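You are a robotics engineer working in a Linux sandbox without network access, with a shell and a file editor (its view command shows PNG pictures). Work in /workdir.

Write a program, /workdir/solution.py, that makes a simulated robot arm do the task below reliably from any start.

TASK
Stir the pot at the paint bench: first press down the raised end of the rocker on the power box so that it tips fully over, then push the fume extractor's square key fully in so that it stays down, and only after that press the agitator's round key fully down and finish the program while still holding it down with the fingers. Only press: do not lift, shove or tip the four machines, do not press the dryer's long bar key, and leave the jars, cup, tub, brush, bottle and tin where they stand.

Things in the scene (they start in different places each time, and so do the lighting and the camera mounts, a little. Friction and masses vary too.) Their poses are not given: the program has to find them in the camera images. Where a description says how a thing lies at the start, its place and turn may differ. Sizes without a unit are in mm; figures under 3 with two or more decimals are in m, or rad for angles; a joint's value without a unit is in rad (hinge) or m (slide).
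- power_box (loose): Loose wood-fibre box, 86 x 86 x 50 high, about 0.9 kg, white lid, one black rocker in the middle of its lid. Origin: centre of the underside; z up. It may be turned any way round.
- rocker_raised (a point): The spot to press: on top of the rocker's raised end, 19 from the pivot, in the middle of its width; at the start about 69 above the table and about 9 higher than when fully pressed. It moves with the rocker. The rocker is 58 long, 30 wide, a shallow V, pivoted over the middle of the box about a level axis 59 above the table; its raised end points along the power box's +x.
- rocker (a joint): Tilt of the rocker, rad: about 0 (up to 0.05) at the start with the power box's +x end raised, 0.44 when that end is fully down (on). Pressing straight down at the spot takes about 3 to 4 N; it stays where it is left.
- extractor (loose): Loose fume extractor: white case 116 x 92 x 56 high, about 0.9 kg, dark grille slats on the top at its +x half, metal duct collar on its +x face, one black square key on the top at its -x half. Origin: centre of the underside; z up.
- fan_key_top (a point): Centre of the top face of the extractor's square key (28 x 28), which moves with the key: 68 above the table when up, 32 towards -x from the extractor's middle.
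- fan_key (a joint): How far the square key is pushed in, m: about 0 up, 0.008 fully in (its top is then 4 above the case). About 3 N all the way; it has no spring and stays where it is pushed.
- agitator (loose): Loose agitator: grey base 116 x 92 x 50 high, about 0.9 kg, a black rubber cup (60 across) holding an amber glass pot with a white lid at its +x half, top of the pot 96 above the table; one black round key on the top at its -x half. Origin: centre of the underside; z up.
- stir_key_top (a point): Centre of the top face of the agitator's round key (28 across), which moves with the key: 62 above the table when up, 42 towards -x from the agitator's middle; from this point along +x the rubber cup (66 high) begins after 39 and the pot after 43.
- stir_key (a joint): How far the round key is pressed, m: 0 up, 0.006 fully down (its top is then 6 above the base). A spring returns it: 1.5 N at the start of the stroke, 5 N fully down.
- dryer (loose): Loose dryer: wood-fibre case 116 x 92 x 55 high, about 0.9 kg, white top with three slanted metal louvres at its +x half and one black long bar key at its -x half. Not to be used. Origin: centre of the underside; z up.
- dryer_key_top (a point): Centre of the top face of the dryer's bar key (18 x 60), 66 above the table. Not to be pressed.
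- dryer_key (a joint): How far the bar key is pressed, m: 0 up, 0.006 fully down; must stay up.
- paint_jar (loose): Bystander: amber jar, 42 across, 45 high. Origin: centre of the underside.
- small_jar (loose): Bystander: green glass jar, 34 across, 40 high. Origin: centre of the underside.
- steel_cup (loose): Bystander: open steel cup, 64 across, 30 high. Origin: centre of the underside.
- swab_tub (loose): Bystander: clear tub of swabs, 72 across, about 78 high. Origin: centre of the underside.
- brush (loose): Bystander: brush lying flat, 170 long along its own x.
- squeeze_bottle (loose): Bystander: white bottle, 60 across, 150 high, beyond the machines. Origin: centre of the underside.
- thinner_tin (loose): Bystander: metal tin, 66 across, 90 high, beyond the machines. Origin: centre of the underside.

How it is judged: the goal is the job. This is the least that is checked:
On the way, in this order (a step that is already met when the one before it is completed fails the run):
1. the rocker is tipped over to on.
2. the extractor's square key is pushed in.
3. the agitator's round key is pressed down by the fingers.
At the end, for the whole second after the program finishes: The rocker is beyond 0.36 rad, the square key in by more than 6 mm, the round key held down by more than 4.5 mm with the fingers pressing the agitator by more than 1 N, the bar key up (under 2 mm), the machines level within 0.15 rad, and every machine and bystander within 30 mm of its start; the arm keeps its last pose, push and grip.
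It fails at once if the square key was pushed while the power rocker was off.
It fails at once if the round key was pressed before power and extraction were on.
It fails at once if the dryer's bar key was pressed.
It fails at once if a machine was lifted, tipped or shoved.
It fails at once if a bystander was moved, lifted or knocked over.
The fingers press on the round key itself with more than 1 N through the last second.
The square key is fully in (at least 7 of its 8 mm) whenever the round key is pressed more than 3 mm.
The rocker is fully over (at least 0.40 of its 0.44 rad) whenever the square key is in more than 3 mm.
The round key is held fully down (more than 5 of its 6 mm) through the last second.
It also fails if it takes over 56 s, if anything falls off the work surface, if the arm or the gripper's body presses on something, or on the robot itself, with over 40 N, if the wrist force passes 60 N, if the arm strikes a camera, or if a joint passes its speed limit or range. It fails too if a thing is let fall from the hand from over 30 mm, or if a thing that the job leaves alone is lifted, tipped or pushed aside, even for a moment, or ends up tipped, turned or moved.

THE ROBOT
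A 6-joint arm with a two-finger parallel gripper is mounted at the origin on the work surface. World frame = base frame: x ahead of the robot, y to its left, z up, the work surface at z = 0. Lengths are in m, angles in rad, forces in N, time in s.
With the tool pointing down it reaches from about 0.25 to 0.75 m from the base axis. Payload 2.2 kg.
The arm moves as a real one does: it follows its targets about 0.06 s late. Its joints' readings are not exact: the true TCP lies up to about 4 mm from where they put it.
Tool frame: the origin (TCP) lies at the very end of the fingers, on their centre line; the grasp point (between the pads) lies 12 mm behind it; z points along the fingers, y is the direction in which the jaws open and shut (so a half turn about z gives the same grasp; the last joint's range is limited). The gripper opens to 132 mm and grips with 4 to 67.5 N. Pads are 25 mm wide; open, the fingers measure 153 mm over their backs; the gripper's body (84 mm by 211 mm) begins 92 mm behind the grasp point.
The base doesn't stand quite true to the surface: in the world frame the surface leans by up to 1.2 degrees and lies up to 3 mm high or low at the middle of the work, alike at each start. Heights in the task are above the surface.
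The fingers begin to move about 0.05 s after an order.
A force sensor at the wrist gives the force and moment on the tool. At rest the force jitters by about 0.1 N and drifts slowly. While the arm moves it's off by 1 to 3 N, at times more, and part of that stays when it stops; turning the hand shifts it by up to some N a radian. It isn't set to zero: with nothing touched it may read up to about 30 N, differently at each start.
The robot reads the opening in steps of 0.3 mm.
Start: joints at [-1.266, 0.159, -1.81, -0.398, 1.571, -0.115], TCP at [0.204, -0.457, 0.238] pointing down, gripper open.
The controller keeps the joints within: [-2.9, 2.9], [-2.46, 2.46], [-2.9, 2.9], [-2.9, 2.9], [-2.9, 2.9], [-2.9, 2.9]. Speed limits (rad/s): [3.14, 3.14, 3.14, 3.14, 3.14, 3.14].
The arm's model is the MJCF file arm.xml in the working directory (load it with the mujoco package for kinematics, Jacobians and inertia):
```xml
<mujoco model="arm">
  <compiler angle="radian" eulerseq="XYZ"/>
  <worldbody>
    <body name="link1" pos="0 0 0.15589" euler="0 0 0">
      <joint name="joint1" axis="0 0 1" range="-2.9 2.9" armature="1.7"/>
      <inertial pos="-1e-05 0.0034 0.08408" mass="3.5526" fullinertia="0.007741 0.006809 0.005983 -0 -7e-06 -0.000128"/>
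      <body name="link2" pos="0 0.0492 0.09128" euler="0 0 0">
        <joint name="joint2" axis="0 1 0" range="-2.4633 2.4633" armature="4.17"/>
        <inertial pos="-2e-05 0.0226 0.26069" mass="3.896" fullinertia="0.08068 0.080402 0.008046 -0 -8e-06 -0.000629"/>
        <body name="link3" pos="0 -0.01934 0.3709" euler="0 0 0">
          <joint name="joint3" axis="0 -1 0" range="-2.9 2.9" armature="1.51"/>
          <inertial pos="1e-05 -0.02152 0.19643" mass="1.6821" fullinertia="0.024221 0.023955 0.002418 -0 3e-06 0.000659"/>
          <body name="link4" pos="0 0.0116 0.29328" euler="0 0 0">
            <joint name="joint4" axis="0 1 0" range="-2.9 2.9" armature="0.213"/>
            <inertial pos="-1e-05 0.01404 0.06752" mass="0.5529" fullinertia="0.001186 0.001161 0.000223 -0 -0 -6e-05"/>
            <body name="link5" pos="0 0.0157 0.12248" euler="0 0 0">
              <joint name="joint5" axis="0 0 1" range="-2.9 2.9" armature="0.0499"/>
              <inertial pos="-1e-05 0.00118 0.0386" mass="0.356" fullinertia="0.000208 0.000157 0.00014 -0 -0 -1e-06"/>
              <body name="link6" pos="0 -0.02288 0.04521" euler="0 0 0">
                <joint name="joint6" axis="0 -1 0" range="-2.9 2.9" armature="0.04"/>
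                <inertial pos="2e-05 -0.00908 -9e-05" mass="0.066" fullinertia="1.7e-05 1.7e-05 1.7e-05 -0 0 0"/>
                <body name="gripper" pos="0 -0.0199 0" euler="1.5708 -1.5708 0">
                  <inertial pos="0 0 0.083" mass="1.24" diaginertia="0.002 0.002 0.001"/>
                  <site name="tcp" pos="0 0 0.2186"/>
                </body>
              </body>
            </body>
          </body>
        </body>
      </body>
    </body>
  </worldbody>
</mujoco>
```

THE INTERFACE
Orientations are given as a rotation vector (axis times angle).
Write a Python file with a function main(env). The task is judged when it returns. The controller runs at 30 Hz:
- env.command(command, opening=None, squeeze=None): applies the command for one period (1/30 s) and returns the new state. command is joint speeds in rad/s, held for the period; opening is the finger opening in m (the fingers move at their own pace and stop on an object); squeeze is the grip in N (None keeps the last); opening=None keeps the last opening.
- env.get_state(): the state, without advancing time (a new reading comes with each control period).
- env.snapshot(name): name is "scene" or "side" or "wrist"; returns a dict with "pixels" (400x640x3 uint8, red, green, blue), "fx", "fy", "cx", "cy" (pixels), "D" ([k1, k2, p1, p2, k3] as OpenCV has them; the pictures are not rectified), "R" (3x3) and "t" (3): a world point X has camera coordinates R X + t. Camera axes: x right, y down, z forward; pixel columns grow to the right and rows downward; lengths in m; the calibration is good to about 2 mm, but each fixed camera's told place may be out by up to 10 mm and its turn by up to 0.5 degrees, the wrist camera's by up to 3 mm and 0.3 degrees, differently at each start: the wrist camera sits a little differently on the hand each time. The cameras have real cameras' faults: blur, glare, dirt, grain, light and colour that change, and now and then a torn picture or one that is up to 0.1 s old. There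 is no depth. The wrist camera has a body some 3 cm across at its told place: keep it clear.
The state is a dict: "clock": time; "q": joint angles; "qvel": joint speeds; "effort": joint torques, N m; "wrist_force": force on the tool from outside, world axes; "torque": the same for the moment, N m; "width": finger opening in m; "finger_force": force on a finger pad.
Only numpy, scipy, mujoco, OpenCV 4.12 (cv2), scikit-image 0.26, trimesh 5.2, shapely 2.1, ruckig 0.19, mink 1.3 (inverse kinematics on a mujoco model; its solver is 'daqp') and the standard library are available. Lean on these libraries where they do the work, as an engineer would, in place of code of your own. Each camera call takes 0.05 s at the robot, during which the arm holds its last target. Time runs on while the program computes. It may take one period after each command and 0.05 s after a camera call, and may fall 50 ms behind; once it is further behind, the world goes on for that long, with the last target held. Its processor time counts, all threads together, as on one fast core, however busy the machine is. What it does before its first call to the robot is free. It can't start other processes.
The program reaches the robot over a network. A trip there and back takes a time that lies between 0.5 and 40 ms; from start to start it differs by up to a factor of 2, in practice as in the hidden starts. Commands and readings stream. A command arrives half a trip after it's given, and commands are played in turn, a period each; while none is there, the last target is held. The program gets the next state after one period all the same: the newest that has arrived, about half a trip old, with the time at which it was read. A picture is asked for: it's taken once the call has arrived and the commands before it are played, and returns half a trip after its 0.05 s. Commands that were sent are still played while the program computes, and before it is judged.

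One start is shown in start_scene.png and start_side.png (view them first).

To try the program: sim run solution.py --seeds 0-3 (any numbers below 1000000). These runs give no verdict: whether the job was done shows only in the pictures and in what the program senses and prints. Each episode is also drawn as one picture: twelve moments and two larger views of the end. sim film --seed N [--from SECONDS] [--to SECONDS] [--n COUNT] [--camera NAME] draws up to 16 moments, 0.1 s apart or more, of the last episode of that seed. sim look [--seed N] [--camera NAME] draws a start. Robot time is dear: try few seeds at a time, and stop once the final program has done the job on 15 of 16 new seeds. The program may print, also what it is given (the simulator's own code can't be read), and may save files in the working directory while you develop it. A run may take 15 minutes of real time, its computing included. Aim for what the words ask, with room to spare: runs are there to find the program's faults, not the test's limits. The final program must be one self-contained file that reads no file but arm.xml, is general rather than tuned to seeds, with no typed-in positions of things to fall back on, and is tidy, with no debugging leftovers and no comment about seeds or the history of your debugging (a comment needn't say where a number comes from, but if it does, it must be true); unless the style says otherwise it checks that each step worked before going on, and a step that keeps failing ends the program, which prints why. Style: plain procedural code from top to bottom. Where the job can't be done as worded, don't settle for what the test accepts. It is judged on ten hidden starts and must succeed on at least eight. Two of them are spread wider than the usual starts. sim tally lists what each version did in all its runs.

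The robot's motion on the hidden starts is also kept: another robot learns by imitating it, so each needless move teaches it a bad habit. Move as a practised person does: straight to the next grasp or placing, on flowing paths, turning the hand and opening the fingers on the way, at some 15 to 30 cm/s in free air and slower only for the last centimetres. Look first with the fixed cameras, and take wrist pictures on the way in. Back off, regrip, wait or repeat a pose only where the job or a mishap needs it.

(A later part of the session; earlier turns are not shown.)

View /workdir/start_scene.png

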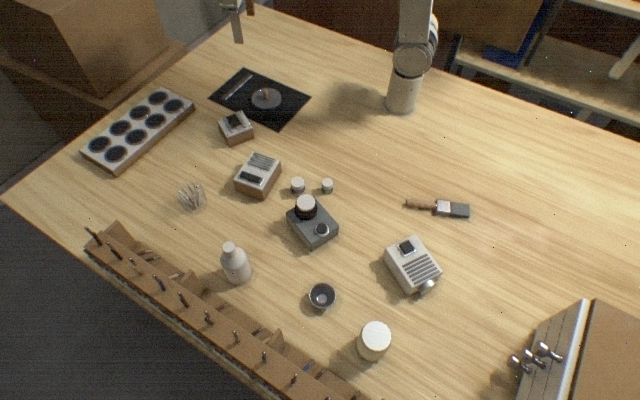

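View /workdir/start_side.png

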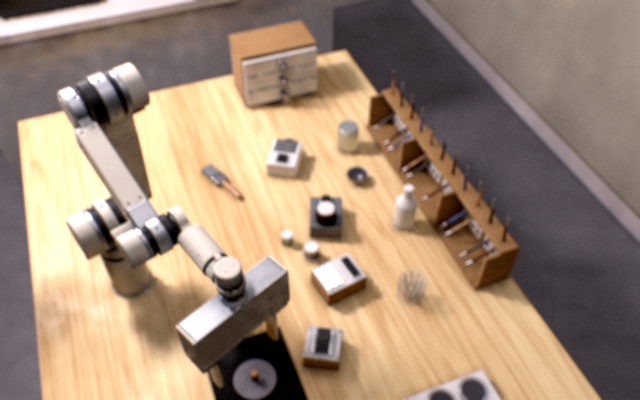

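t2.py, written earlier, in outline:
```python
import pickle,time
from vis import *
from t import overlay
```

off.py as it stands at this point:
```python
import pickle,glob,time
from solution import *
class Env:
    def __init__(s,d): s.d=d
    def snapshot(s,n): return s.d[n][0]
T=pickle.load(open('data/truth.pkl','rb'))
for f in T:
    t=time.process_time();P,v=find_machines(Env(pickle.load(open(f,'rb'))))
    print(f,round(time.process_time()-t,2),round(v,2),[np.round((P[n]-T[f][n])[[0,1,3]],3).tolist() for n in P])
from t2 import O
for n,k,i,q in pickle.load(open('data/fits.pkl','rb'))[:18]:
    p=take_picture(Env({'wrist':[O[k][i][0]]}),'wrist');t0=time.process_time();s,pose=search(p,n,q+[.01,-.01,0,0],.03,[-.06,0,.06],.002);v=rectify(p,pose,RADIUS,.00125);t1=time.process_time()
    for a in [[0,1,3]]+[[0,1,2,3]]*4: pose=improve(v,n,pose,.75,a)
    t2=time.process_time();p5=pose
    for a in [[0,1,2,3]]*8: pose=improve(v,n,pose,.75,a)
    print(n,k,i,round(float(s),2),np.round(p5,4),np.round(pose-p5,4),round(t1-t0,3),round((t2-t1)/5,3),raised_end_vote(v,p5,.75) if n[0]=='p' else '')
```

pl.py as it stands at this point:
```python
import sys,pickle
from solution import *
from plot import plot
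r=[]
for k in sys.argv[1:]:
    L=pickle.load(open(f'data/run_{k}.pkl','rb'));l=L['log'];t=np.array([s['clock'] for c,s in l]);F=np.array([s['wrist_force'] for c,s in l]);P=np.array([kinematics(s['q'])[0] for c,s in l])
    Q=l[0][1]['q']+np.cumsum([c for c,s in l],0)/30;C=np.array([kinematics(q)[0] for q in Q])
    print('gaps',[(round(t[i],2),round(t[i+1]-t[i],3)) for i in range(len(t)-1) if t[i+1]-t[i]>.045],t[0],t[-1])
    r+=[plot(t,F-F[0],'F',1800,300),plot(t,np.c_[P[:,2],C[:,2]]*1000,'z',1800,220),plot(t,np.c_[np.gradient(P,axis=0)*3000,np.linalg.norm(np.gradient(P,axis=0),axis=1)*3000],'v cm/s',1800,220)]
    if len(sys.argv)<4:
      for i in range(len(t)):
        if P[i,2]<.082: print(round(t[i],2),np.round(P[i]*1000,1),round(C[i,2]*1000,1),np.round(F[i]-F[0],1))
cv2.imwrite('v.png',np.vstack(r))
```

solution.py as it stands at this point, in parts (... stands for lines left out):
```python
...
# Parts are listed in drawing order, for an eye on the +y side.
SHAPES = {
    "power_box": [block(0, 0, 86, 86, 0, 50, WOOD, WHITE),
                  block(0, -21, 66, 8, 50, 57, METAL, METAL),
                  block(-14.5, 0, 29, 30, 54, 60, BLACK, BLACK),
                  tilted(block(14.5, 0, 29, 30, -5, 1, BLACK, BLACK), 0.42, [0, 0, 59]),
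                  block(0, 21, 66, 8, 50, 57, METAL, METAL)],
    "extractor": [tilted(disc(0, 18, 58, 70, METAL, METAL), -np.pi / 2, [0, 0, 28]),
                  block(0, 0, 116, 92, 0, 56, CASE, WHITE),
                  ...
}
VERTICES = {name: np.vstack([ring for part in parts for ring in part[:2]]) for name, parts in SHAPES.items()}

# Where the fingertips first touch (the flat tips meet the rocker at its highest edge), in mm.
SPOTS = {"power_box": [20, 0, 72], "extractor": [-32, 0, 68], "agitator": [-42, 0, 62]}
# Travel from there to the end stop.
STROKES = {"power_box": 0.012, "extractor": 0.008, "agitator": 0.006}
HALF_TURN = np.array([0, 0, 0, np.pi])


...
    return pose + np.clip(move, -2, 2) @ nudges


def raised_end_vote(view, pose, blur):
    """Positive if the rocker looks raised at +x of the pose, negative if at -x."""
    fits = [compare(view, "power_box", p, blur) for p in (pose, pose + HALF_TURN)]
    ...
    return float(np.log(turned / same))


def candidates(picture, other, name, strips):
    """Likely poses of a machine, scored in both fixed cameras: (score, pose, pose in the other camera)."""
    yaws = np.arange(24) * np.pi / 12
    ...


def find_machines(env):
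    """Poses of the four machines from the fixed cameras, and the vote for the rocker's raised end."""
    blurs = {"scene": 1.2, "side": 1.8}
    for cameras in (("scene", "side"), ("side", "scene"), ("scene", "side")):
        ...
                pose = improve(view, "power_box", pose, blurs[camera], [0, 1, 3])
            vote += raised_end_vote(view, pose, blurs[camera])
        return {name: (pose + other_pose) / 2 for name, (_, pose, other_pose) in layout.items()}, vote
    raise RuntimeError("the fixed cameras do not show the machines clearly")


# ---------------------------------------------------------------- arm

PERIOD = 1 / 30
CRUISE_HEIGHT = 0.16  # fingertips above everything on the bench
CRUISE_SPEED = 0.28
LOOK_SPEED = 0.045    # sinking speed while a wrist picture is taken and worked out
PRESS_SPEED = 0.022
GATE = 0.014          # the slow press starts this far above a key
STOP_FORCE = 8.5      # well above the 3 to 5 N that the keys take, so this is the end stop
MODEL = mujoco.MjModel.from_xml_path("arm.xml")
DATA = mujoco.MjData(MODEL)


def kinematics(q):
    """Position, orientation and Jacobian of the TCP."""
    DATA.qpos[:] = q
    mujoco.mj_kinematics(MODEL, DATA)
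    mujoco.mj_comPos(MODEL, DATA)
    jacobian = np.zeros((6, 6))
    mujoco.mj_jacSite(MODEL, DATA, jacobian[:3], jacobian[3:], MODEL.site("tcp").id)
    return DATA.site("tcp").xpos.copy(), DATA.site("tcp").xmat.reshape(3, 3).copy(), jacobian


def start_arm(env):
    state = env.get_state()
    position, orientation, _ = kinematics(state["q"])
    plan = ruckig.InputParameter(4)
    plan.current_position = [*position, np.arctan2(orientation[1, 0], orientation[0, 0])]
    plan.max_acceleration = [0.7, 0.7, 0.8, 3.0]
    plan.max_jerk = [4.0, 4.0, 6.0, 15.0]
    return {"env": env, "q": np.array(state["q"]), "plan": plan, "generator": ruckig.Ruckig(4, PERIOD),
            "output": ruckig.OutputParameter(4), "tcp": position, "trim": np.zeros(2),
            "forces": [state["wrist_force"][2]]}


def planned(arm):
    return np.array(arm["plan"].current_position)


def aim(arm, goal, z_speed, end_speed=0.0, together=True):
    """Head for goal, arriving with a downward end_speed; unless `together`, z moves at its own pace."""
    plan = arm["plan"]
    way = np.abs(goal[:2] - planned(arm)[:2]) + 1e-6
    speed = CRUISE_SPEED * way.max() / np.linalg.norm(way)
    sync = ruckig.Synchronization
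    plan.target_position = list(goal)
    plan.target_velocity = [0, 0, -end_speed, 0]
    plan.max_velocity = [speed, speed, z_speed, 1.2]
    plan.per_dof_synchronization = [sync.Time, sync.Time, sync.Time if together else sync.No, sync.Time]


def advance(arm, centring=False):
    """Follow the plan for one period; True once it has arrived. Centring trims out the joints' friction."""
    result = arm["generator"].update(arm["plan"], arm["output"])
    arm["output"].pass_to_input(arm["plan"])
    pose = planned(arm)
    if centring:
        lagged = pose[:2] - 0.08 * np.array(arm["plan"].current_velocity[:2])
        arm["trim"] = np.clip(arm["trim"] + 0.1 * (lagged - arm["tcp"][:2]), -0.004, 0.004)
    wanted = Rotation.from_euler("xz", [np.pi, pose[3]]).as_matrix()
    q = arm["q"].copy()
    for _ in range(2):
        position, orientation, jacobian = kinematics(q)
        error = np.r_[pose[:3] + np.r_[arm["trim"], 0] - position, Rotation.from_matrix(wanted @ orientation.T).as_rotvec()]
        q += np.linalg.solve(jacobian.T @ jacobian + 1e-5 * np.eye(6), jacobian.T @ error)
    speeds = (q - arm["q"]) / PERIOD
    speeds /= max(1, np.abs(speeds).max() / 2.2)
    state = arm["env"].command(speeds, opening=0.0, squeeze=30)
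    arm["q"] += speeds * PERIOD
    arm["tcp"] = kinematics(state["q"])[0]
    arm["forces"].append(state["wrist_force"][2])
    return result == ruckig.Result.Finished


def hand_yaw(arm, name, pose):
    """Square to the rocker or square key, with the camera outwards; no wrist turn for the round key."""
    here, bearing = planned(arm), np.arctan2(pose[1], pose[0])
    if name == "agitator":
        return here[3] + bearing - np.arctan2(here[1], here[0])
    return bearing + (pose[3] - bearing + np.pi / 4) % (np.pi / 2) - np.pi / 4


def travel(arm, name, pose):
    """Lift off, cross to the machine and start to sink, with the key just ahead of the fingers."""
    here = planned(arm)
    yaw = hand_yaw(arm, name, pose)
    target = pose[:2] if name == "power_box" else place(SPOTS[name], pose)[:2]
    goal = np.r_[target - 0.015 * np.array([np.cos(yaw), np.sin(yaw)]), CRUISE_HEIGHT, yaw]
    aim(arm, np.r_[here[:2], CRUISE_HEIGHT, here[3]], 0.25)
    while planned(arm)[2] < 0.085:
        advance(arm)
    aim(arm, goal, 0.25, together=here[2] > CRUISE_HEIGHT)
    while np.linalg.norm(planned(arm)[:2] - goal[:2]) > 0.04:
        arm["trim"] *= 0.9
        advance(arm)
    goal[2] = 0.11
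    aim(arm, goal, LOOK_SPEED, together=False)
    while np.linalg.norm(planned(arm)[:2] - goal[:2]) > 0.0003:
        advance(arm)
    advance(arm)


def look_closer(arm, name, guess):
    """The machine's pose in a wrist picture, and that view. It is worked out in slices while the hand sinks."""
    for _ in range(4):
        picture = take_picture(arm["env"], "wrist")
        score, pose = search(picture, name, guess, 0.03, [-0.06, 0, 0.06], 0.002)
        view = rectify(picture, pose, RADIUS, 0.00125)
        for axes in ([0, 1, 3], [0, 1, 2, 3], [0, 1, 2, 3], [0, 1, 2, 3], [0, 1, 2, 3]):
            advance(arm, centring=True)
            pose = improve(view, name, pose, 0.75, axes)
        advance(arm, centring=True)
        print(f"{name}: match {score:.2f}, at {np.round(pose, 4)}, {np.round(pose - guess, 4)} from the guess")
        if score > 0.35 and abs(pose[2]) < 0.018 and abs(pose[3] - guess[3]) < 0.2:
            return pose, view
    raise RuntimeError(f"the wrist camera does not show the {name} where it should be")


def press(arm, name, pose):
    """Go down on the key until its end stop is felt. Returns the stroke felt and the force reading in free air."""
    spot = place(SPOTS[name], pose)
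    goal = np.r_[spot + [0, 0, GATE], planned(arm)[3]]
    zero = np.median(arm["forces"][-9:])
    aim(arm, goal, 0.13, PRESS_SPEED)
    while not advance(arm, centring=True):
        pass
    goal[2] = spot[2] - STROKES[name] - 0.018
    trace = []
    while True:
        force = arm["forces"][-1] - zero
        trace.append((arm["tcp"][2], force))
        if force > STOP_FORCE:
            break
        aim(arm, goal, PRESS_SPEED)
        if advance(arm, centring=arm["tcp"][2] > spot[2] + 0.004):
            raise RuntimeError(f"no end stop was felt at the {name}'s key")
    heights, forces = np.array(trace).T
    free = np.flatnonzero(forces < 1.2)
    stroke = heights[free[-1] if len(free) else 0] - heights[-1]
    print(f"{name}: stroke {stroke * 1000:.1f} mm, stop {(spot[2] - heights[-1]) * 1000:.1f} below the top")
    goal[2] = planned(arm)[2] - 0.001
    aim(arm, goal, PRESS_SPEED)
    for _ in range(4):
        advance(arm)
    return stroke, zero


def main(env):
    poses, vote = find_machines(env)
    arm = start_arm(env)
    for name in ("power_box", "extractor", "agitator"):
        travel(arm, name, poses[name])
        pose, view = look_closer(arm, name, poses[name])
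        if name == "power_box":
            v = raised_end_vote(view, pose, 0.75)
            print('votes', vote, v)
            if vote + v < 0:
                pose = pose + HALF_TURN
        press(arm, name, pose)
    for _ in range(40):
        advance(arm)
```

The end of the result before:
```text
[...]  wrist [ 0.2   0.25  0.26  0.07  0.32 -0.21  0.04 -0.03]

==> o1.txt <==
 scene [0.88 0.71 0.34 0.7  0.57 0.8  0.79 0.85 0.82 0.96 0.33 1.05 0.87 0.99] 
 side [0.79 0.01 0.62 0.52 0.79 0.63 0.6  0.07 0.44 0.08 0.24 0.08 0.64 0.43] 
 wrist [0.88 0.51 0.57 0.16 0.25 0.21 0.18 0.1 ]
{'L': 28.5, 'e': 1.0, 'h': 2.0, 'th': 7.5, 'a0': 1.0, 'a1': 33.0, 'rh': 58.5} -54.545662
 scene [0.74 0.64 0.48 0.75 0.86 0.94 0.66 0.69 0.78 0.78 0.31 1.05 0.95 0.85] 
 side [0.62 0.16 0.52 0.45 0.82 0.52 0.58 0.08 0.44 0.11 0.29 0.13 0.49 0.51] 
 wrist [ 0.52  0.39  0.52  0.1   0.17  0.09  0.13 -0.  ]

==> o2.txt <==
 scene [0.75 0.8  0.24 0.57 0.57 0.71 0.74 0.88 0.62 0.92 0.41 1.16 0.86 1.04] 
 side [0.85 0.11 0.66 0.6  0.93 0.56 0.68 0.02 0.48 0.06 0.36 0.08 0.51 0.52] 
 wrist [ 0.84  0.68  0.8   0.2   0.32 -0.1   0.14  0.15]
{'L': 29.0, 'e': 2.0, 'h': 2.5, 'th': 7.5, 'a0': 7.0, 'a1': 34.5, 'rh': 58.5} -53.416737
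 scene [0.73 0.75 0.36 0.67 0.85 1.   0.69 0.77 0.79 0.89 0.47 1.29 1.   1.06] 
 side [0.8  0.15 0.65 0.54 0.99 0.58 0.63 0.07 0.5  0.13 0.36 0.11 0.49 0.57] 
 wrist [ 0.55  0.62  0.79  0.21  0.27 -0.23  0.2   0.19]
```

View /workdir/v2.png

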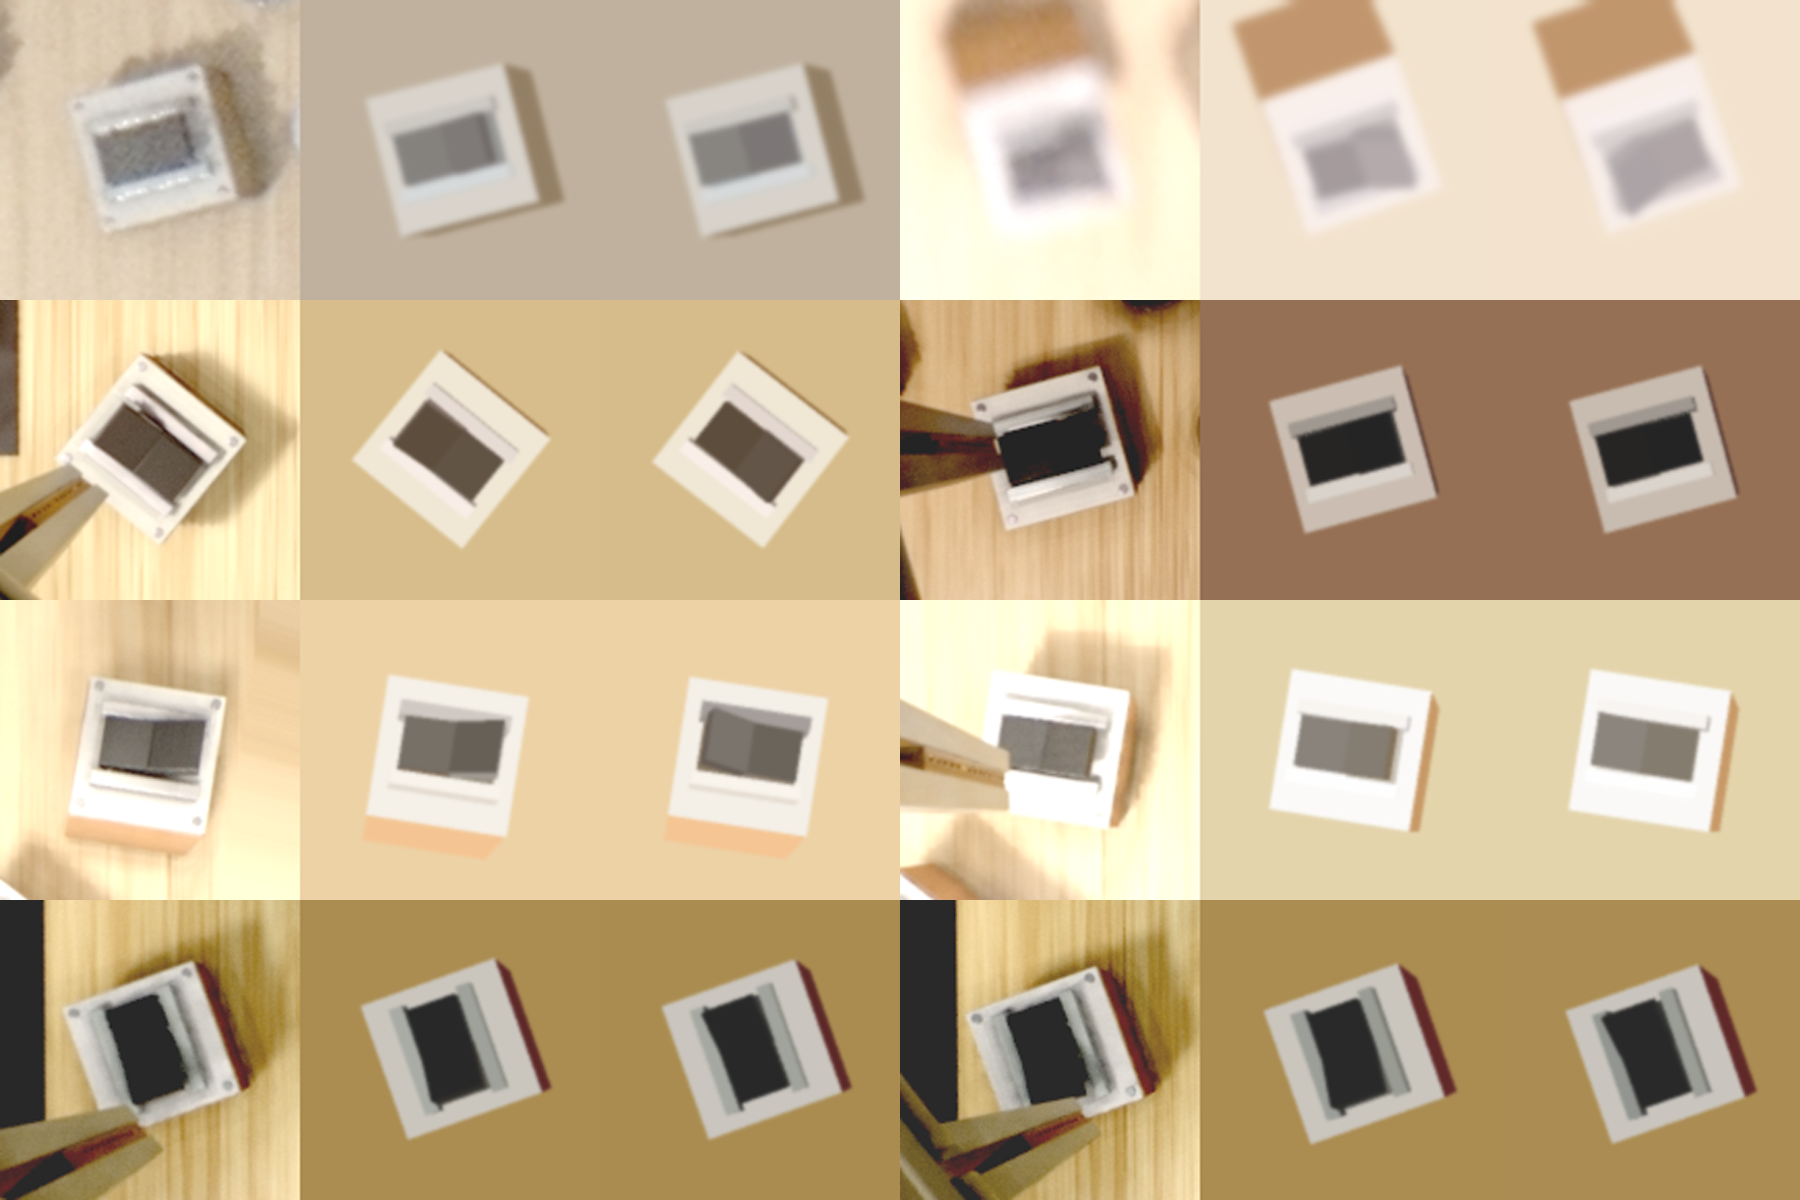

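```bash
cd /workdir; python - <<'E'
s=open('solution.py').read()
def rep(a,b):
    global s
    assert a in s,a
    s=s.replace(a,b)
rep('''                  block(0, -21, 66, 8, 50, 57, METAL, METAL),
                  block(-14.5, 0, 29, 30, 54, 60, BLACK, BLACK),
                  tilted(block(14.5, 0, 29, 30, -5, 1, BLACK, BLACK), 0.42, [0, 0, 59]),
                  block(0, 21, 66, 8, 50, 57, METAL, METAL)],''','''                  block(15, 0, 30, 34, 50, 50, METAL, METAL),  # the shade under the raised end
                  block(0, -21, 66, 8, 50, 58.5, METAL, METAL),
                  tilted(block(-13.5, 0, 31, 30, -5, 2.5, BLACK, BLACK), 0.07, [0, 0, 59]),
                  tilted(block(15.5, 0, 27, 30, -5, 2.5, BLACK, BLACK), 0.345, [0, 0, 59]),
                  block(0, 21, 66, 8, 50, 58.5, METAL, METAL)],''')
a=s.index('# Where the fingertips first');b=s.index('HALF_TURN =')
s=s[:a]+'''ROCKER_FACES = [7, 8, 9, 10]  # as numbered by draw()

# Where the middle of the fingertips goes and how high they first touch, in mm. On the rocker the
# flat tips cover the spot to press but sit a little outwards, so their inner edge keeps its leverage.
SPOTS = {"power_box": [23, 0, 71], "extractor": [-32, 0, 68], "agitator": [-42, 0, 62]}
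# Usual travel from first touch to end stop, and the least that counts as a full press.
STROKES = {"power_box": (0.0100, 0.0070), "extractor": (0.0080, 0.0068), "agitator": (0.0060, 0.0045)}
'''+s[b:]
a=s.index('def raised_end_vote');b=s.index('def candidates')
s=s[:a]+'''def raised_end_vote(picture, pose, blur):
    """Positive if the rocker looks raised at +x of the pose, negative if at -x."""
    view = rectify(picture, pose, RADIUS, 0.0015)
    fits = []
    for trial in (pose, pose + HALF_TURN):
        for _ in range(5):
            trial = improve(view, "power_box", trial, blur, [0, 1, 3])
        faces, _, _, _, residual = compare(view, "power_box", trial, blur)
        fits.append((np.isin(faces, ROCKER_FACES), residual))
    around = widen(fits[0][0] | fits[1][0], 2) & view["clear"]
    same, turned = ((residual[around] ** 2).sum() + 1e-6 for _, residual in fits)
    return np.log(turned / same)


'''+s[b:]
rep('''cameras, and the vote for the rocker's raised end."""''','''cameras; a poor result is tried again with new pictures."""''')
a=s.index('        vote = 0\n');b=s.index('    raise RuntimeError("the fixed')
s=s[:a]+'''        poses = {name: (pose + other_pose) / 2 for name, (_, pose, other_pose) in layout.items()}
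        vote = sum(raised_end_vote(picture, pose, blurs[camera])
                   for camera, picture, pose in zip(cameras, pictures, layout["power_box"][1:]))
        print(f"the rocker's raised end is told by a margin of {abs(vote):.2f}")
        if vote < 0:
            poses["power_box"] += HALF_TURN
        return poses
'''+s[b:]
a=s.index('PERIOD = ')
s=s[:a]+'''PERIOD = 1 / 30
CRUISE_HEIGHT = 0.16  # fingertips above everything on the bench
CRUISE_SPEED = 0.28
LOOK_SPEED = 0.06     # sinking speed while a wrist picture is taken and worked out
GATE = 0.009          # the press starts this far above a key
PRESS_SPEED = 0.02
CREEP_SPEED = 0.004   # the end stops are stiff, so they are met slowly
TOUCH_FORCE = 1.2
STOP_FORCE = 9.0      # well above the 3 to 5 N that the keys take, so this is the end stop
MODEL = mujoco.MjModel.from_xml_path("arm.xml")
DATA = mujoco.MjData(MODEL)


def kinematics(q):
    """Position, orientation and Jacobian of the TCP."""
    DATA.qpos[:] = q
    mujoco.mj_kinematics(MODEL, DATA)
    mujoco.mj_comPos(MODEL, DATA)
    jacobian = np.zeros((6, 6))
    mujoco.mj_jacSite(MODEL, DATA, jacobian[:3], jacobian[3:], MODEL.site("tcp").id)
    return DATA.site("tcp").xpos.copy(), DATA.site("tcp").xmat.reshape(3, 3).copy(), jacobian


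def new_plan(start, acceleration, jerk):
    """A jerk-limited motion whose goal may change at any time: (generator, input, output)."""
    plan = ruckig.InputParameter(len(start))
    plan.current_position = plan.target_position = start
    plan.max_velocity, plan.max_acceleration, plan.max_jerk = [1] * len(start), acceleration, jerk
    return ruckig.Ruckig(len(start), PERIOD), plan, ruckig.OutputParameter(len(start))


def start_arm(env):
    """The arm's record. Level motion (x, y, yaw) and height are planned apart, so that they can overlap."""
    state = env.get_state()
    (x, y, z), orientation, _ = kinematics(state["q"])
    yaw = np.arctan2(orientation[1, 0], orientation[0, 0])
    return {"env": env, "q": np.array(state["q"]), "planned": np.array([x, y, z, yaw]), "z": z,
            "level": new_plan([x, y, yaw], [0.7, 0.7, 3], [4, 4, 15]), "height": new_plan([z], [0.7], [5]),
            "forces": [state["wrist_force"][2]]}


def aim_level(arm, xy, yaw):
    """Head for xy and yaw in a straight line; returns the time that will take."""
    generator, plan, _ = arm["level"]
    way = np.abs(xy - arm["planned"][:2]) + 1e-6
    speed = CRUISE_SPEED * way.max() / np.linalg.norm(way)
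    plan.target_position, plan.max_velocity = [*xy, yaw], [speed, speed, 1.2]
    trajectory = ruckig.Trajectory(3)
    generator.calculate(plan, trajectory)
    return trajectory.duration


def aim_height(arm, z, speed, end_speed=0.0):
    """Head for height z, arriving with a downward end_speed."""
    plan = arm["height"][1]
    plan.target_position, plan.max_velocity, plan.target_velocity = [z], [speed], [-end_speed]


def advance(arm):
    """Follow the plans for one period with the fingers shut, and read the TCP's height and the force."""
    for generator, plan, output in (arm["level"], arm["height"]):
        generator.update(plan, output)
        output.pass_to_input(plan)
    x, y, yaw = arm["level"][1].current_position
    arm["planned"] = np.array([x, y, arm["height"][1].current_position[0], yaw])
    wanted = Rotation.from_euler("xz", [np.pi, yaw]).as_matrix()
    q = arm["q"].copy()
    for _ in range(2):
        position, orientation, jacobian = kinematics(q)
        error = np.r_[arm["planned"][:3] - position, Rotation.from_matrix(wanted @ orientation.T).as_rotvec()]
        q += np.linalg.solve(jacobian.T @ jacobian + 1e-5 * np.eye(6), jacobian.T @ error)
    speeds = (q - arm["q"]) / PERIOD
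    speeds /= max(1, np.abs(speeds).max() / 2.2)
    state = arm["env"].command(speeds, opening=0.0, squeeze=30)
    arm["q"] += speeds * PERIOD
    arm["z"] = kinematics(state["q"])[0][2]
    arm["forces"].append(state["wrist_force"][2])


# ---------------------------------------------------------------- the job

def hand_yaw(arm, name, pose):
    """Square to the rocker or the square key with the camera outwards; no wrist turn for the round key."""
    here, bearing = arm["planned"], np.arctan2(pose[1], pose[0])
    if name == "agitator":
        return here[3] + bearing - np.arctan2(here[1], here[0])
    return bearing + (pose[3] - bearing + np.pi / 4) % (np.pi / 2) - np.pi / 4


def lift_off(arm):
    """Start rising to the cruise height; returns once the fingers are clear of the key."""
    aim_height(arm, CRUISE_HEIGHT, 0.25)
    while arm["planned"][2] < 0.085:
        advance(arm)


def travel(arm, name, pose):
    """Cross to above the key and begin to sink."""
    xy = place(SPOTS[name], pose)[:2]
    lift_off(arm)
    duration = aim_level(arm, xy, hand_yaw(arm, name, pose))
    drop = arm["planned"][2] - CRUISE_HEIGHT
    if drop > 0:
        aim_height(arm, CRUISE_HEIGHT - 0.02, max(drop / max(duration - 0.4, 0.5), 0.02))
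    while np.linalg.norm(arm["planned"][:2] - xy) > 0.03 or arm["planned"][2] < CRUISE_HEIGHT - 0.01:
        advance(arm)
    aim_height(arm, 0.115, LOOK_SPEED)
    while np.linalg.norm(arm["planned"][:2] - xy) > 0.0002:
        advance(arm)
    advance(arm)


def look_closer(arm, name, guess):
    """The machine's pose from a wrist picture, worked out in slices while the hand sinks."""
    for _ in range(4):
        picture = take_picture(arm["env"], "wrist")
        score, pose = search(picture, name, guess, 0.03, [-0.06, 0, 0.06], 0.002)
        view = rectify(picture, pose, RADIUS, 0.00125)
        for axes in ([0, 1, 3], [0, 1, 2, 3], [0, 1, 2, 3]):
            advance(arm)
            for _ in range(2):
                pose = improve(view, name, pose, 0.75, axes)
        # Checked against touch, the fit puts a machine about 1.8 % too far along the line of sight.
        pose[:3] += 0.018 * (view["eye"] - place(SPOTS[name], pose))
        print(f"{name}: match {score:.2f}, {np.round((pose - guess) * 1000, 1)} from the guess")
        if score > 0.35 and abs(pose[2]) < 0.018 and abs(pose[3] - guess[3]) < 0.2:
            return pose
    raise RuntimeError(f"the wrist camera does not show the {name} where it should be")


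def press(arm, name, pose):
    """Go down on the key until its end stop is felt, and stay there. Returns the heights of touch and stop."""
    spot, stroke = place(SPOTS[name], pose), STROKES[name][0]
    lowest = spot[2] - stroke - 0.012
    duration = aim_level(arm, spot[:2], arm["planned"][3])
    drop = arm["planned"][2] - spot[2] - GATE
    aim_height(arm, spot[2] + GATE, np.clip(drop / (duration + 0.01), 0.04, 0.15), PRESS_SPEED)
    free_air = arm["forces"][-8:]
    while arm["planned"][2] > spot[2] + GATE:
        advance(arm)
        free_air.append(arm["forces"][-1])
    zero = np.median(free_air)

    felt, steady = 0.0, 0  # travel under load; periods for which the end stop has been felt
    while steady < (8 if name == "agitator" else 2):
        if arm["planned"][2] < lowest + 0.001:
            raise RuntimeError(f"no end stop was felt on the {name}")
        if steady:
            aim_height(arm, arm["planned"][2], CREEP_SPEED)
        else:
            left = stroke - felt if felt > 0.001 else arm["z"] - (spot[2] - stroke)
            aim_height(arm, lowest, np.clip(5 * (left - 0.002), CREEP_SPEED, PRESS_SPEED))
        before = arm["z"]
        advance(arm)
        force = arm["forces"][-1] - zero
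        if force > TOUCH_FORCE:
            felt += before - arm["z"]
        elif felt < 0.002:
            felt = 0.0
        steady = steady + 1 if force > STOP_FORCE else 0
    print(f"{name}: {felt * 1000:.1f} mm of stroke, stopped with {force:.0f} N", round((arm["z"]+felt-spot[2])*1000,1), np.round((kinematics(arm["env"].get_state()["q"])[0]-spot)[:2]*1000,1))
    return arm["z"] + felt, arm["z"]


def operate(arm, name, pose):
    """Press a machine's key through its full stroke; returns the machine's pose as the wrist camera saw it."""
    top = -np.inf
    for _ in range(3):
        travel(arm, name, pose)
        pose = look_closer(arm, name, pose)
        touch, stop = press(arm, name, pose)
        top = max(top, touch)
        if top - stop >= STROKES[name][1]:
            return pose
        if name == "power_box" and top - stop < 0.003:
            pose = pose + HALF_TURN  # that end was already down, so the other is the raised one
    raise RuntimeError(f"the key of the {name} does not go through its full stroke")


def main(env):
    try:
        poses = find_machines(env)
        arm = start_arm(env)
        offset = np.zeros(4)  # error of the fixed cameras, as found at the previous machine
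        for name in ("power_box", "extractor", "agitator"):
            seen = operate(arm, name, poses[name] + offset)
            offset[:2] = (seen - poses[name])[:2]
        print("done: power on, extraction on, holding the agitator's key")
    except RuntimeError as reason:
        print("stopped:", reason)
'''
open('solution.py','w').write(s)
w=open('wrap.txt').read()
w=w.replace("    try: _main(W())","    try:\n        _main(W())\n        for _ in range(30): W().command(np.zeros(6))")
open('wrap.txt','w').write(w)
E
sed -i 's/P,v=find/v=0;P=find/; /^from t2/,$d' off.py;  OMP_NUM_THREADS=1 python off.py | grep -v seen | paste - - | cut -c1-130
cat solution.py wrap.txt > dev.py; sim run dev.py --seeds 4-5; python pl.py 26664 33585 > o.txt; grep gaps o.txt; head -120 o.txt
```

View /workdir/v.png

```text
the rocker's raised end is told by a margin of 1.53	data/fix_26664.pkl 0.65 0 [[0.0, 0.002, -0.019], [-0.003, -0.003, -0.011], [-0
the rocker's raised end is told by a margin of 0.78	data/fix_27272.pkl 0.62 0 [[-0.004, -0.001, -0.015], [-0.004, -0.002, -0.018],
the rocker's raised end is told by a margin of 1.05	data/fix_28866.pkl 0.6 0 [[0.0, -0.001, 0.042], [0.0, 0.0, 0.015], [-0.0, -0.0
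the rocker's raised end is told by a margin of 1.26	data/fix_30415.pkl 0.58 0 [[-0.009, -0.012, 0.044], [-0.008, -0.008, 0.029], [
the rocker's raised end is told by a margin of 1.90	data/fix_30693.pkl 0.6 0 [[0.002, 0.005, -0.041], [0.004, 0.007, -0.026], [0.0
the rocker's raised end is told by a margin of 1.54	data/fix_30907.pkl 0.7 0 [[-0.003, 0.0, -0.004], [-0.005, -0.001, -0.044], [-0
the rocker's raised end is told by a margin of 1.38	data/fix_30949.pkl 0.7 0 [[-0.004, -0.001, 0.015], [-0.003, -0.001, -0.03], [0
the rocker's raised end is told by a margin of 0.81	data/fix_31672.pkl 0.6 0 [[-0.002, -0.008, 0.039], [-0.004, -0.008, -0.043], [
the rocker's raised end is told by a margin of 1.20	data/fix_31675.pkl 0.61 0 [[-0.004, 0.003, 0.011], [-0.005, 0.002, -0.015], [-
the rocker's raised end is told by a margin of 0.96	data/fix_31898.pkl 0.8 0 [[0.005, -0.002, 0.038], [0.002, -0.003, 0.039], [0.0
the rocker's raised end is told by a margin of 0.84	data/fix_33585.pkl 1.02 0 [[-0.004, 0.001, 3.148], [-0.002, 0.006, 0.015], [-0
the rocker's raised end is told by a margin of 1.34	data/fix_34511.pkl 0.59 0 [[-0.014, -0.003, 0.037], [-0.006, 0.003, -0.026], [
the rocker's raised end is told by a margin of 1.43	data/cap_0.pkl 0.63 0 [[-0.005, -0.007, -0.008], [-0.006, -0.011, -0.008], [-0
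the rocker's raised end is told by a margin of 1.60	data/cap_1.pkl 0.58 0 [[-0.001, -0.003, 0.007], [0.003, 0.003, -0.002], [-0.00
seed 4: ran (15.54 s, 0.11 s of it while the program computed)
  peaks (forces smoothed over 0.04 s; joint_speed as a share of its limit): {'wrist_N': 14.23, 'joint_speed': 0.25}
  printed:
    seen: power_box 0.73, extractor 0.65, agitator 0.69, dryer 0.75
    the rocker's raised end is told by a margin of 1.67
    power_box: match 0.75, [ 7.9  0.6  2.9 -2. ] from the guess
    power_box: 11.2 mm of stroke, stopped with 11 N 2.5 [ 0.5 -0.8]
    extractor: match 0.74, [ 1.2  2.2 -3.4 10.7] from the guess
    extractor: 7.6 mm of stroke, stopped with 11 N 1.9 [1.  0.1]
    agitator: match 0.78, [  0.3   0.9   0.2 -12.9] from the guess
    agitator: 6.0 mm of stroke, stopped with 10 N -3.2 [1.4 0.5]
    done: power on, extraction on, holding the agitator's key
    key 26664
seed 5: ran (17.44 s, 0.14 s of it while the program computed)
  peaks (forces smoothed over 0.04 s; joint_speed as a share of its limit): {'wrist_N': 12.07, 'joint_speed': 0.29}
  printed:
    seen: power_box 0.74, extractor 0.65, agitator 0.78, dryer 0.71
    the rocker's raised end is told by a margin of 0.84
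    power_box: match 0.48, [ 1.5  0.5 -2.6 -6.8] from the guess
    power_box: 10.4 mm of stroke, stopped with 10 N -0.6 [1.3 0.2]
    extractor: match 0.67, [ -0.2  -3.7   0.8 -30.8] from the guess
    extractor: 8.0 mm of stroke, stopped with 10 N 1.8 [ 1.1 -0.5]
    agitator: match 0.69, [-2.4  2.4  0.4  0.9] from the guess
    agitator: 6.2 mm of stroke, stopped with 11 N 4.2 [ 1.  -0.8]
    done: power on, extraction on, holding the agitator's key
    key 33585
seed 4 drawn, picture: /workdir/pics/film_20_4.png
seed 5 drawn, picture: /workdir/pics/film_20_5.png
2 run
gaps [(np.float64(1.58), np.float64(0.083)), (np.float64(6.37), np.float64(0.092)), (np.float64(10.06), np.float64(0.083))] 0.25 14.2417
gaps [(np.float64(3.75), np.float64(0.083)), (np.float64(8.83), np.float64(0.083)), (np.float64(12.62), np.float64(0.092))] 0.2833 16.1417
gaps [(np.float64(1.58), np.float64(0.083)), (np.float64(6.37), np.float64(0.092)), (np.float64(10.06), np.float64(0.083))] 0.25 14.2417
2.53 [ 402.7 -296.6   81.4] 79.1 [-0.1  0.1  0.2]
2.57 [ 402.7 -296.6   80.8] 78.4 [-0.   0.  -0.1]
2.6 [ 402.6 -296.5   80. ] 77.8 [-0.2  0.   0. ]
2.63 [ 402.6 -296.4   79.3] 77.1 [-0.1 -0.1  0.3]
2.67 [ 402.7 -296.3   78.5] 76.4 [ 0.  -0.1  0.2]
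2.7 [ 402.7 -296.1   77.8] 75.8 [ 0.1 -0.1 -0.1]
2.73 [ 402.8 -296.    77.1] 75.1 [0.2 0.2 0.1]
2.77 [ 402.8 -295.9   76.3] 74.4 [-0.1 -0.   0.2]
2.8 [ 402.8 -296.    75.7] 73.8 [-1.7 -0.1  3.3]
2.83 [ 402.8 -296.1   75.1] 73.1 [-3.7 -0.4  4.1]
2.87 [ 402.7 -296.3   74.5] 72.4 [-4.1 -1.6  3.9]
2.9 [ 402.8 -296.3   74. ] 71.8 [-3.3 -1.3  4.3]
2.93 [ 402.8 -296.4   73.4] 71.1 [-3.  -1.   3.9]
2.97 [ 402.9 -296.4   72.7] 70.4 [-3.2 -1.2  3.7]
3.0 [ 402.9 -296.5   72.1] 69.8 [-2.9 -1.9  3.4]
3.03 [ 402.9 -296.5   71.4] 69.1 [-2.4 -1.9  3.1]
3.07 [ 402.9 -296.5   70.7] 68.6 [-2.5 -2.7  2.9]
3.1 [ 402.9 -296.4   70. ] 68.3 [-1.6 -2.   2.9]
3.13 [ 402.9 -296.4   69.5] 68.0 [-1.8 -2.2  3.1]
3.17 [ 402.8 -296.4   69. ] 67.8 [-1.2 -2.7  2.9]
3.2 [ 402.8 -296.3   68.8] 67.7 [-0.9 -2.4  2.6]
3.23 [ 402.8 -296.3   68.6] 67.6 [-1.  -2.7  2.4]
3.27 [ 402.8 -296.3   68.5] 67.4 [-0.9 -2.5  2.4]
3.3 [ 402.8 -296.3   68.4] 67.3 [-0.9 -2.6  2.8]
3.33 [ 402.8 -296.3   68.4] 67.2 [-1.1 -2.7  2.8]
3.37 [ 402.8 -296.3   68.2] 67.0 [-0.7 -2.4  2.7]
3.4 [ 402.8 -296.3   68.1] 66.9 [-0.8 -2.7  2.6]
3.43 [ 402.8 -296.3   68. ] 66.8 [-0.6 -2.9  2.5]
3.47 [ 402.8 -296.2   67.8] 66.6 [-0.8 -2.8  2.4]
3.5 [ 402.8 -296.2   67.7] 66.5 [-0.7 -2.4  2.6]
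3.53 [ 402.8 -296.1   67.5] 66.4 [-0.6 -2.3  2.5]
3.57 [ 402.8 -296.1   67.3] 66.2 [-0.4 -2.5  2.7]
3.6 [ 402.7 -296.1   67.2] 66.1 [-0.5 -2.6  2.6]
3.63 [ 402.7 -296.    67. ] 66.0 [-0.6 -2.4  2.6]
3.67 [ 402.7 -296.    66.9] 65.8 [-1.  -2.2  3.2]
3.7 [ 402.8 -296.1   66.8] 65.7 [-1.4 -2.   4.1]
3.73 [ 402.7 -296.1   66.7] 65.6 [-1.8 -2.   4.7]
3.77 [ 402.7 -296.1   66.6] 65.4 [-2.2 -2.   4.8]
3.8 [ 402.7 -296.1   66.5] 65.3 [-2.5 -2.3  5. ]
3.83 [ 402.7 -296.1   66.4] 65.2 [-2.8 -2.4  5.3]
3.87 [ 402.7 -296.1   66.2] 65.0 [-3.1 -2.7  5.3]
3.9 [ 402.7 -296.1   66.1] 64.9 [-3.4 -2.8  5.2]
3.93 [ 402.7 -296.1   66. ] 64.8 [-3.5 -3.   5.4]
3.97 [ 402.7 -296.2   65.8] 64.6 [-3.8 -3.3  5.4]
4.0 [ 402.7 -296.2   65.7] 64.5 [-4.  -3.6  5.4]
4.03 [ 402.6 -296.2   65.6] 64.4 [-4.3 -3.7  5.4]
4.07 [ 402.6 -296.2   65.4] 64.2 [-4.6 -3.8  5.4]
4.1 [ 402.6 -296.2   65.3] 64.1 [-4.6 -4.   5.4]
4.13 [ 402.6 -296.2   65.2] 64.0 [-5.2 -4.   6.8]
4.17 [ 402.6 -296.3   65.1] 63.8 [-6.7 -3.2  9.2]
4.2 [ 402.7 -296.3   65.1] 63.7 [-7.6 -2.4 10.7]
4.23 [ 402.7 -296.3   65.1] 63.8 [-8.  -2.1 11.6]
4.27 [ 402.7 -296.3   65.1] 64.3 [-8.  -2.1 11.6]
4.3 [ 402.7 -296.3   65.1] 65.3 [-8.1 -2.1 11.6]
4.33 [ 402.7 -296.3   65.1] 67.0 [-8.  -2.  11.6]
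4.37 [ 402.5 -296.2   65.2] 69.5 [-2.4 -6.6  6.1]
4.4 [ 402.  -294.9   65.4] 72.8 [ 1.2 -1.3  1.2]
4.43 [ 400.6 -293.1   65.9] 76.9 [ 0.4 -0.9 -1.3]
4.47 [ 399.1 -291.6   67.5] 81.7 [-0.6  0.5 -2.3]
4.5 [ 398.2 -290.8   70.8] 87.4 [-0.2  0.5 -2. ]
4.53 [ 398.  -290.6   75.5] 93.6 [ 0.3  0.4 -1.9]
4.57 [ 398.1 -290.7   81.3] 100.4 [-0.2  1.4 -1.7]
7.09 [518.9  62.4  80.9] 77.2 [ 0.1 -0.4 -1.2]
7.12 [518.7  62.4  78. ] 75.7 [ 0.4 -0.6 -1.6]
7.16 [518.6  62.4  76. ] 74.7 [ 0.1 -0.5 -1.1]
7.19 [518.6  62.4  74.7] 73.9 [ 0.3 -0.4 -0.8]
7.22 [518.8  62.4  74.1] 73.2 [ 0.1 -0.3 -0.4]
7.26 [519.1  62.3  73.8] 72.6 [ 0.2 -0.1  0.1]
7.29 [519.4  62.3  73.6] 71.9 [ 0.5 -0.2  0.3]
7.32 [519.6  62.2  73.3] 71.2 [ 0.7 -0.1  0.4]
7.36 [519.7  62.2  72.9] 70.6 [ 0.4 -0.1  0.3]
7.39 [519.7  62.2  72.3] 69.9 [ 0.3 -0.2  0.1]
7.42 [519.7  62.2  71.7] 69.2 [0.2 0.  0.1]
7.46 [519.6  62.2  70.9] 68.6 [ 0.2 -0.2  0.2]
7.49 [519.4  62.4  70.1] 67.9 [-0.  -0.1  0.2]
7.52 [519.4  62.5  69.4] 67.2 [ 0.3 -0.2  0.1]
7.56 [519.3  62.7  68.6] 66.6 [ 0.3 -0.   0.2]
7.59 [519.2  62.8  67.9] 65.9 [-0.1 -0.2  0.3]
7.62 [519.2  62.8  67.2] 65.2 [0.3 0.1 0.1]
7.66 [519.2  62.9  66.5] 64.6 [0.3 0.3 0.2]
7.69 [519.2  62.9  65.9] 63.9 [-1.6 -0.4  3.7]
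7.72 [519.2  62.9  65.2] 63.2 [-1.4 -0.5  2.8]
7.76 [519.2  62.8  64.6] 62.6 [-1.3 -0.8  2.8]
7.79 [519.2  62.8  63.9] 61.9 [-1.1 -0.4  3. ]
7.82 [519.2  62.8  63.3] 61.3 [-1.3 -0.5  2.8]
7.86 [519.2  62.8  62.6] 60.8 [-1.1 -0.3  2.9]
7.89 [519.2  62.8  62. ] 60.5 [-0.6 -0.3  2.6]
7.92 [519.2  62.8  61.5] 60.3 [-0.8 -0.3  2.6]
7.96 [519.2  62.8  61.2] 60.1 [-1.  -0.3  2.8]
7.99 [519.2  62.8  61. ] 60.0 [-0.9 -0.4  2.7]
8.02 [519.2  62.8  60.8] 59.9 [-0.9 -0.6  2.9]
8.06 [519.2  62.8  60.7] 59.7 [-0.8 -0.7  2.8]
8.09 [519.2  62.8  60.6] 59.6 [-1.  -0.7  2.7]
8.12 [519.2  62.8  60.6] 59.5 [-1.  -0.8  2.9]
8.16 [519.2  62.8  60.4] 59.3 [-0.8 -0.9  2.8]
8.19 [519.2  62.8  60.3] 59.2 [-0.9 -0.9  2.8]
8.22 [519.2  62.8  60.2] 59.1 [-0.7 -0.7  2.9]
8.26 [519.2  62.8  60.1] 58.9 [-0.6 -0.6  2.9]
8.29 [519.2  62.8  59.9] 58.8 [-0.7 -0.7  2.9]
8.32 [519.2  62.8  59.8] 58.7 [-0.7 -0.7  2.9]
8.36 [519.2  62.8  59.6] 58.5 [-0.7 -0.6  2.8]
8.39 [519.2  62.8  59.5] 58.4 [-0.8 -0.7  2.8]
8.43 [519.2  62.8  59.3] 58.3 [-0.8 -0.9  2.9]
8.46 [519.2  62.8  59.2] 58.1 [-0.7 -0.9  2.9]
8.49 [519.2  62.8  59.1] 58.0 [-0.6 -0.8  2.9]
8.52 [519.2  62.8  58.9] 57.9 [-0.8 -1.   3.2]
8.56 [519.2  62.8  58.9] 57.7 [-3.1 -1.2  6.8]
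8.59 [519.3  62.8  58.9] 57.6 [-4.3 -1.4  8.7]
8.62 [519.3  62.8  58.9] 57.5 [-5.1 -1.4  9.9]
8.66 [519.3  62.8  58.8] 57.4 [-6.  -1.6 11.4]
8.69 [519.3  62.8  58.8] 57.4 [-6.7 -1.6 12.4]
8.72 [519.3  62.8  58.8] 57.9 [-6.7 -1.6 12.4]
8.76 [519.3  62.8  58.8] 58.9 [-6.7 -1.6 12.4]
8.79 [519.3  62.8  58.8] 60.6 [-6.7 -1.7 12.4]
8.82 [519.2  62.8  58.9] 63.1 [ 0.9 -0.9  5.4]
8.86 [518.   62.8  59. ] 66.4 [ 0.2  0.2 -0.6]
8.89 [516.1  62.8  59.7] 70.5 [ 0.7 -0.1 -0.9]
8.93 [514.2  62.8  61.5] 75.3 [-0.1  0.7 -1.7]
8.96 [513.2  62.8  64.9] 81.0 [ 0.6  0.2 -1.6]
```

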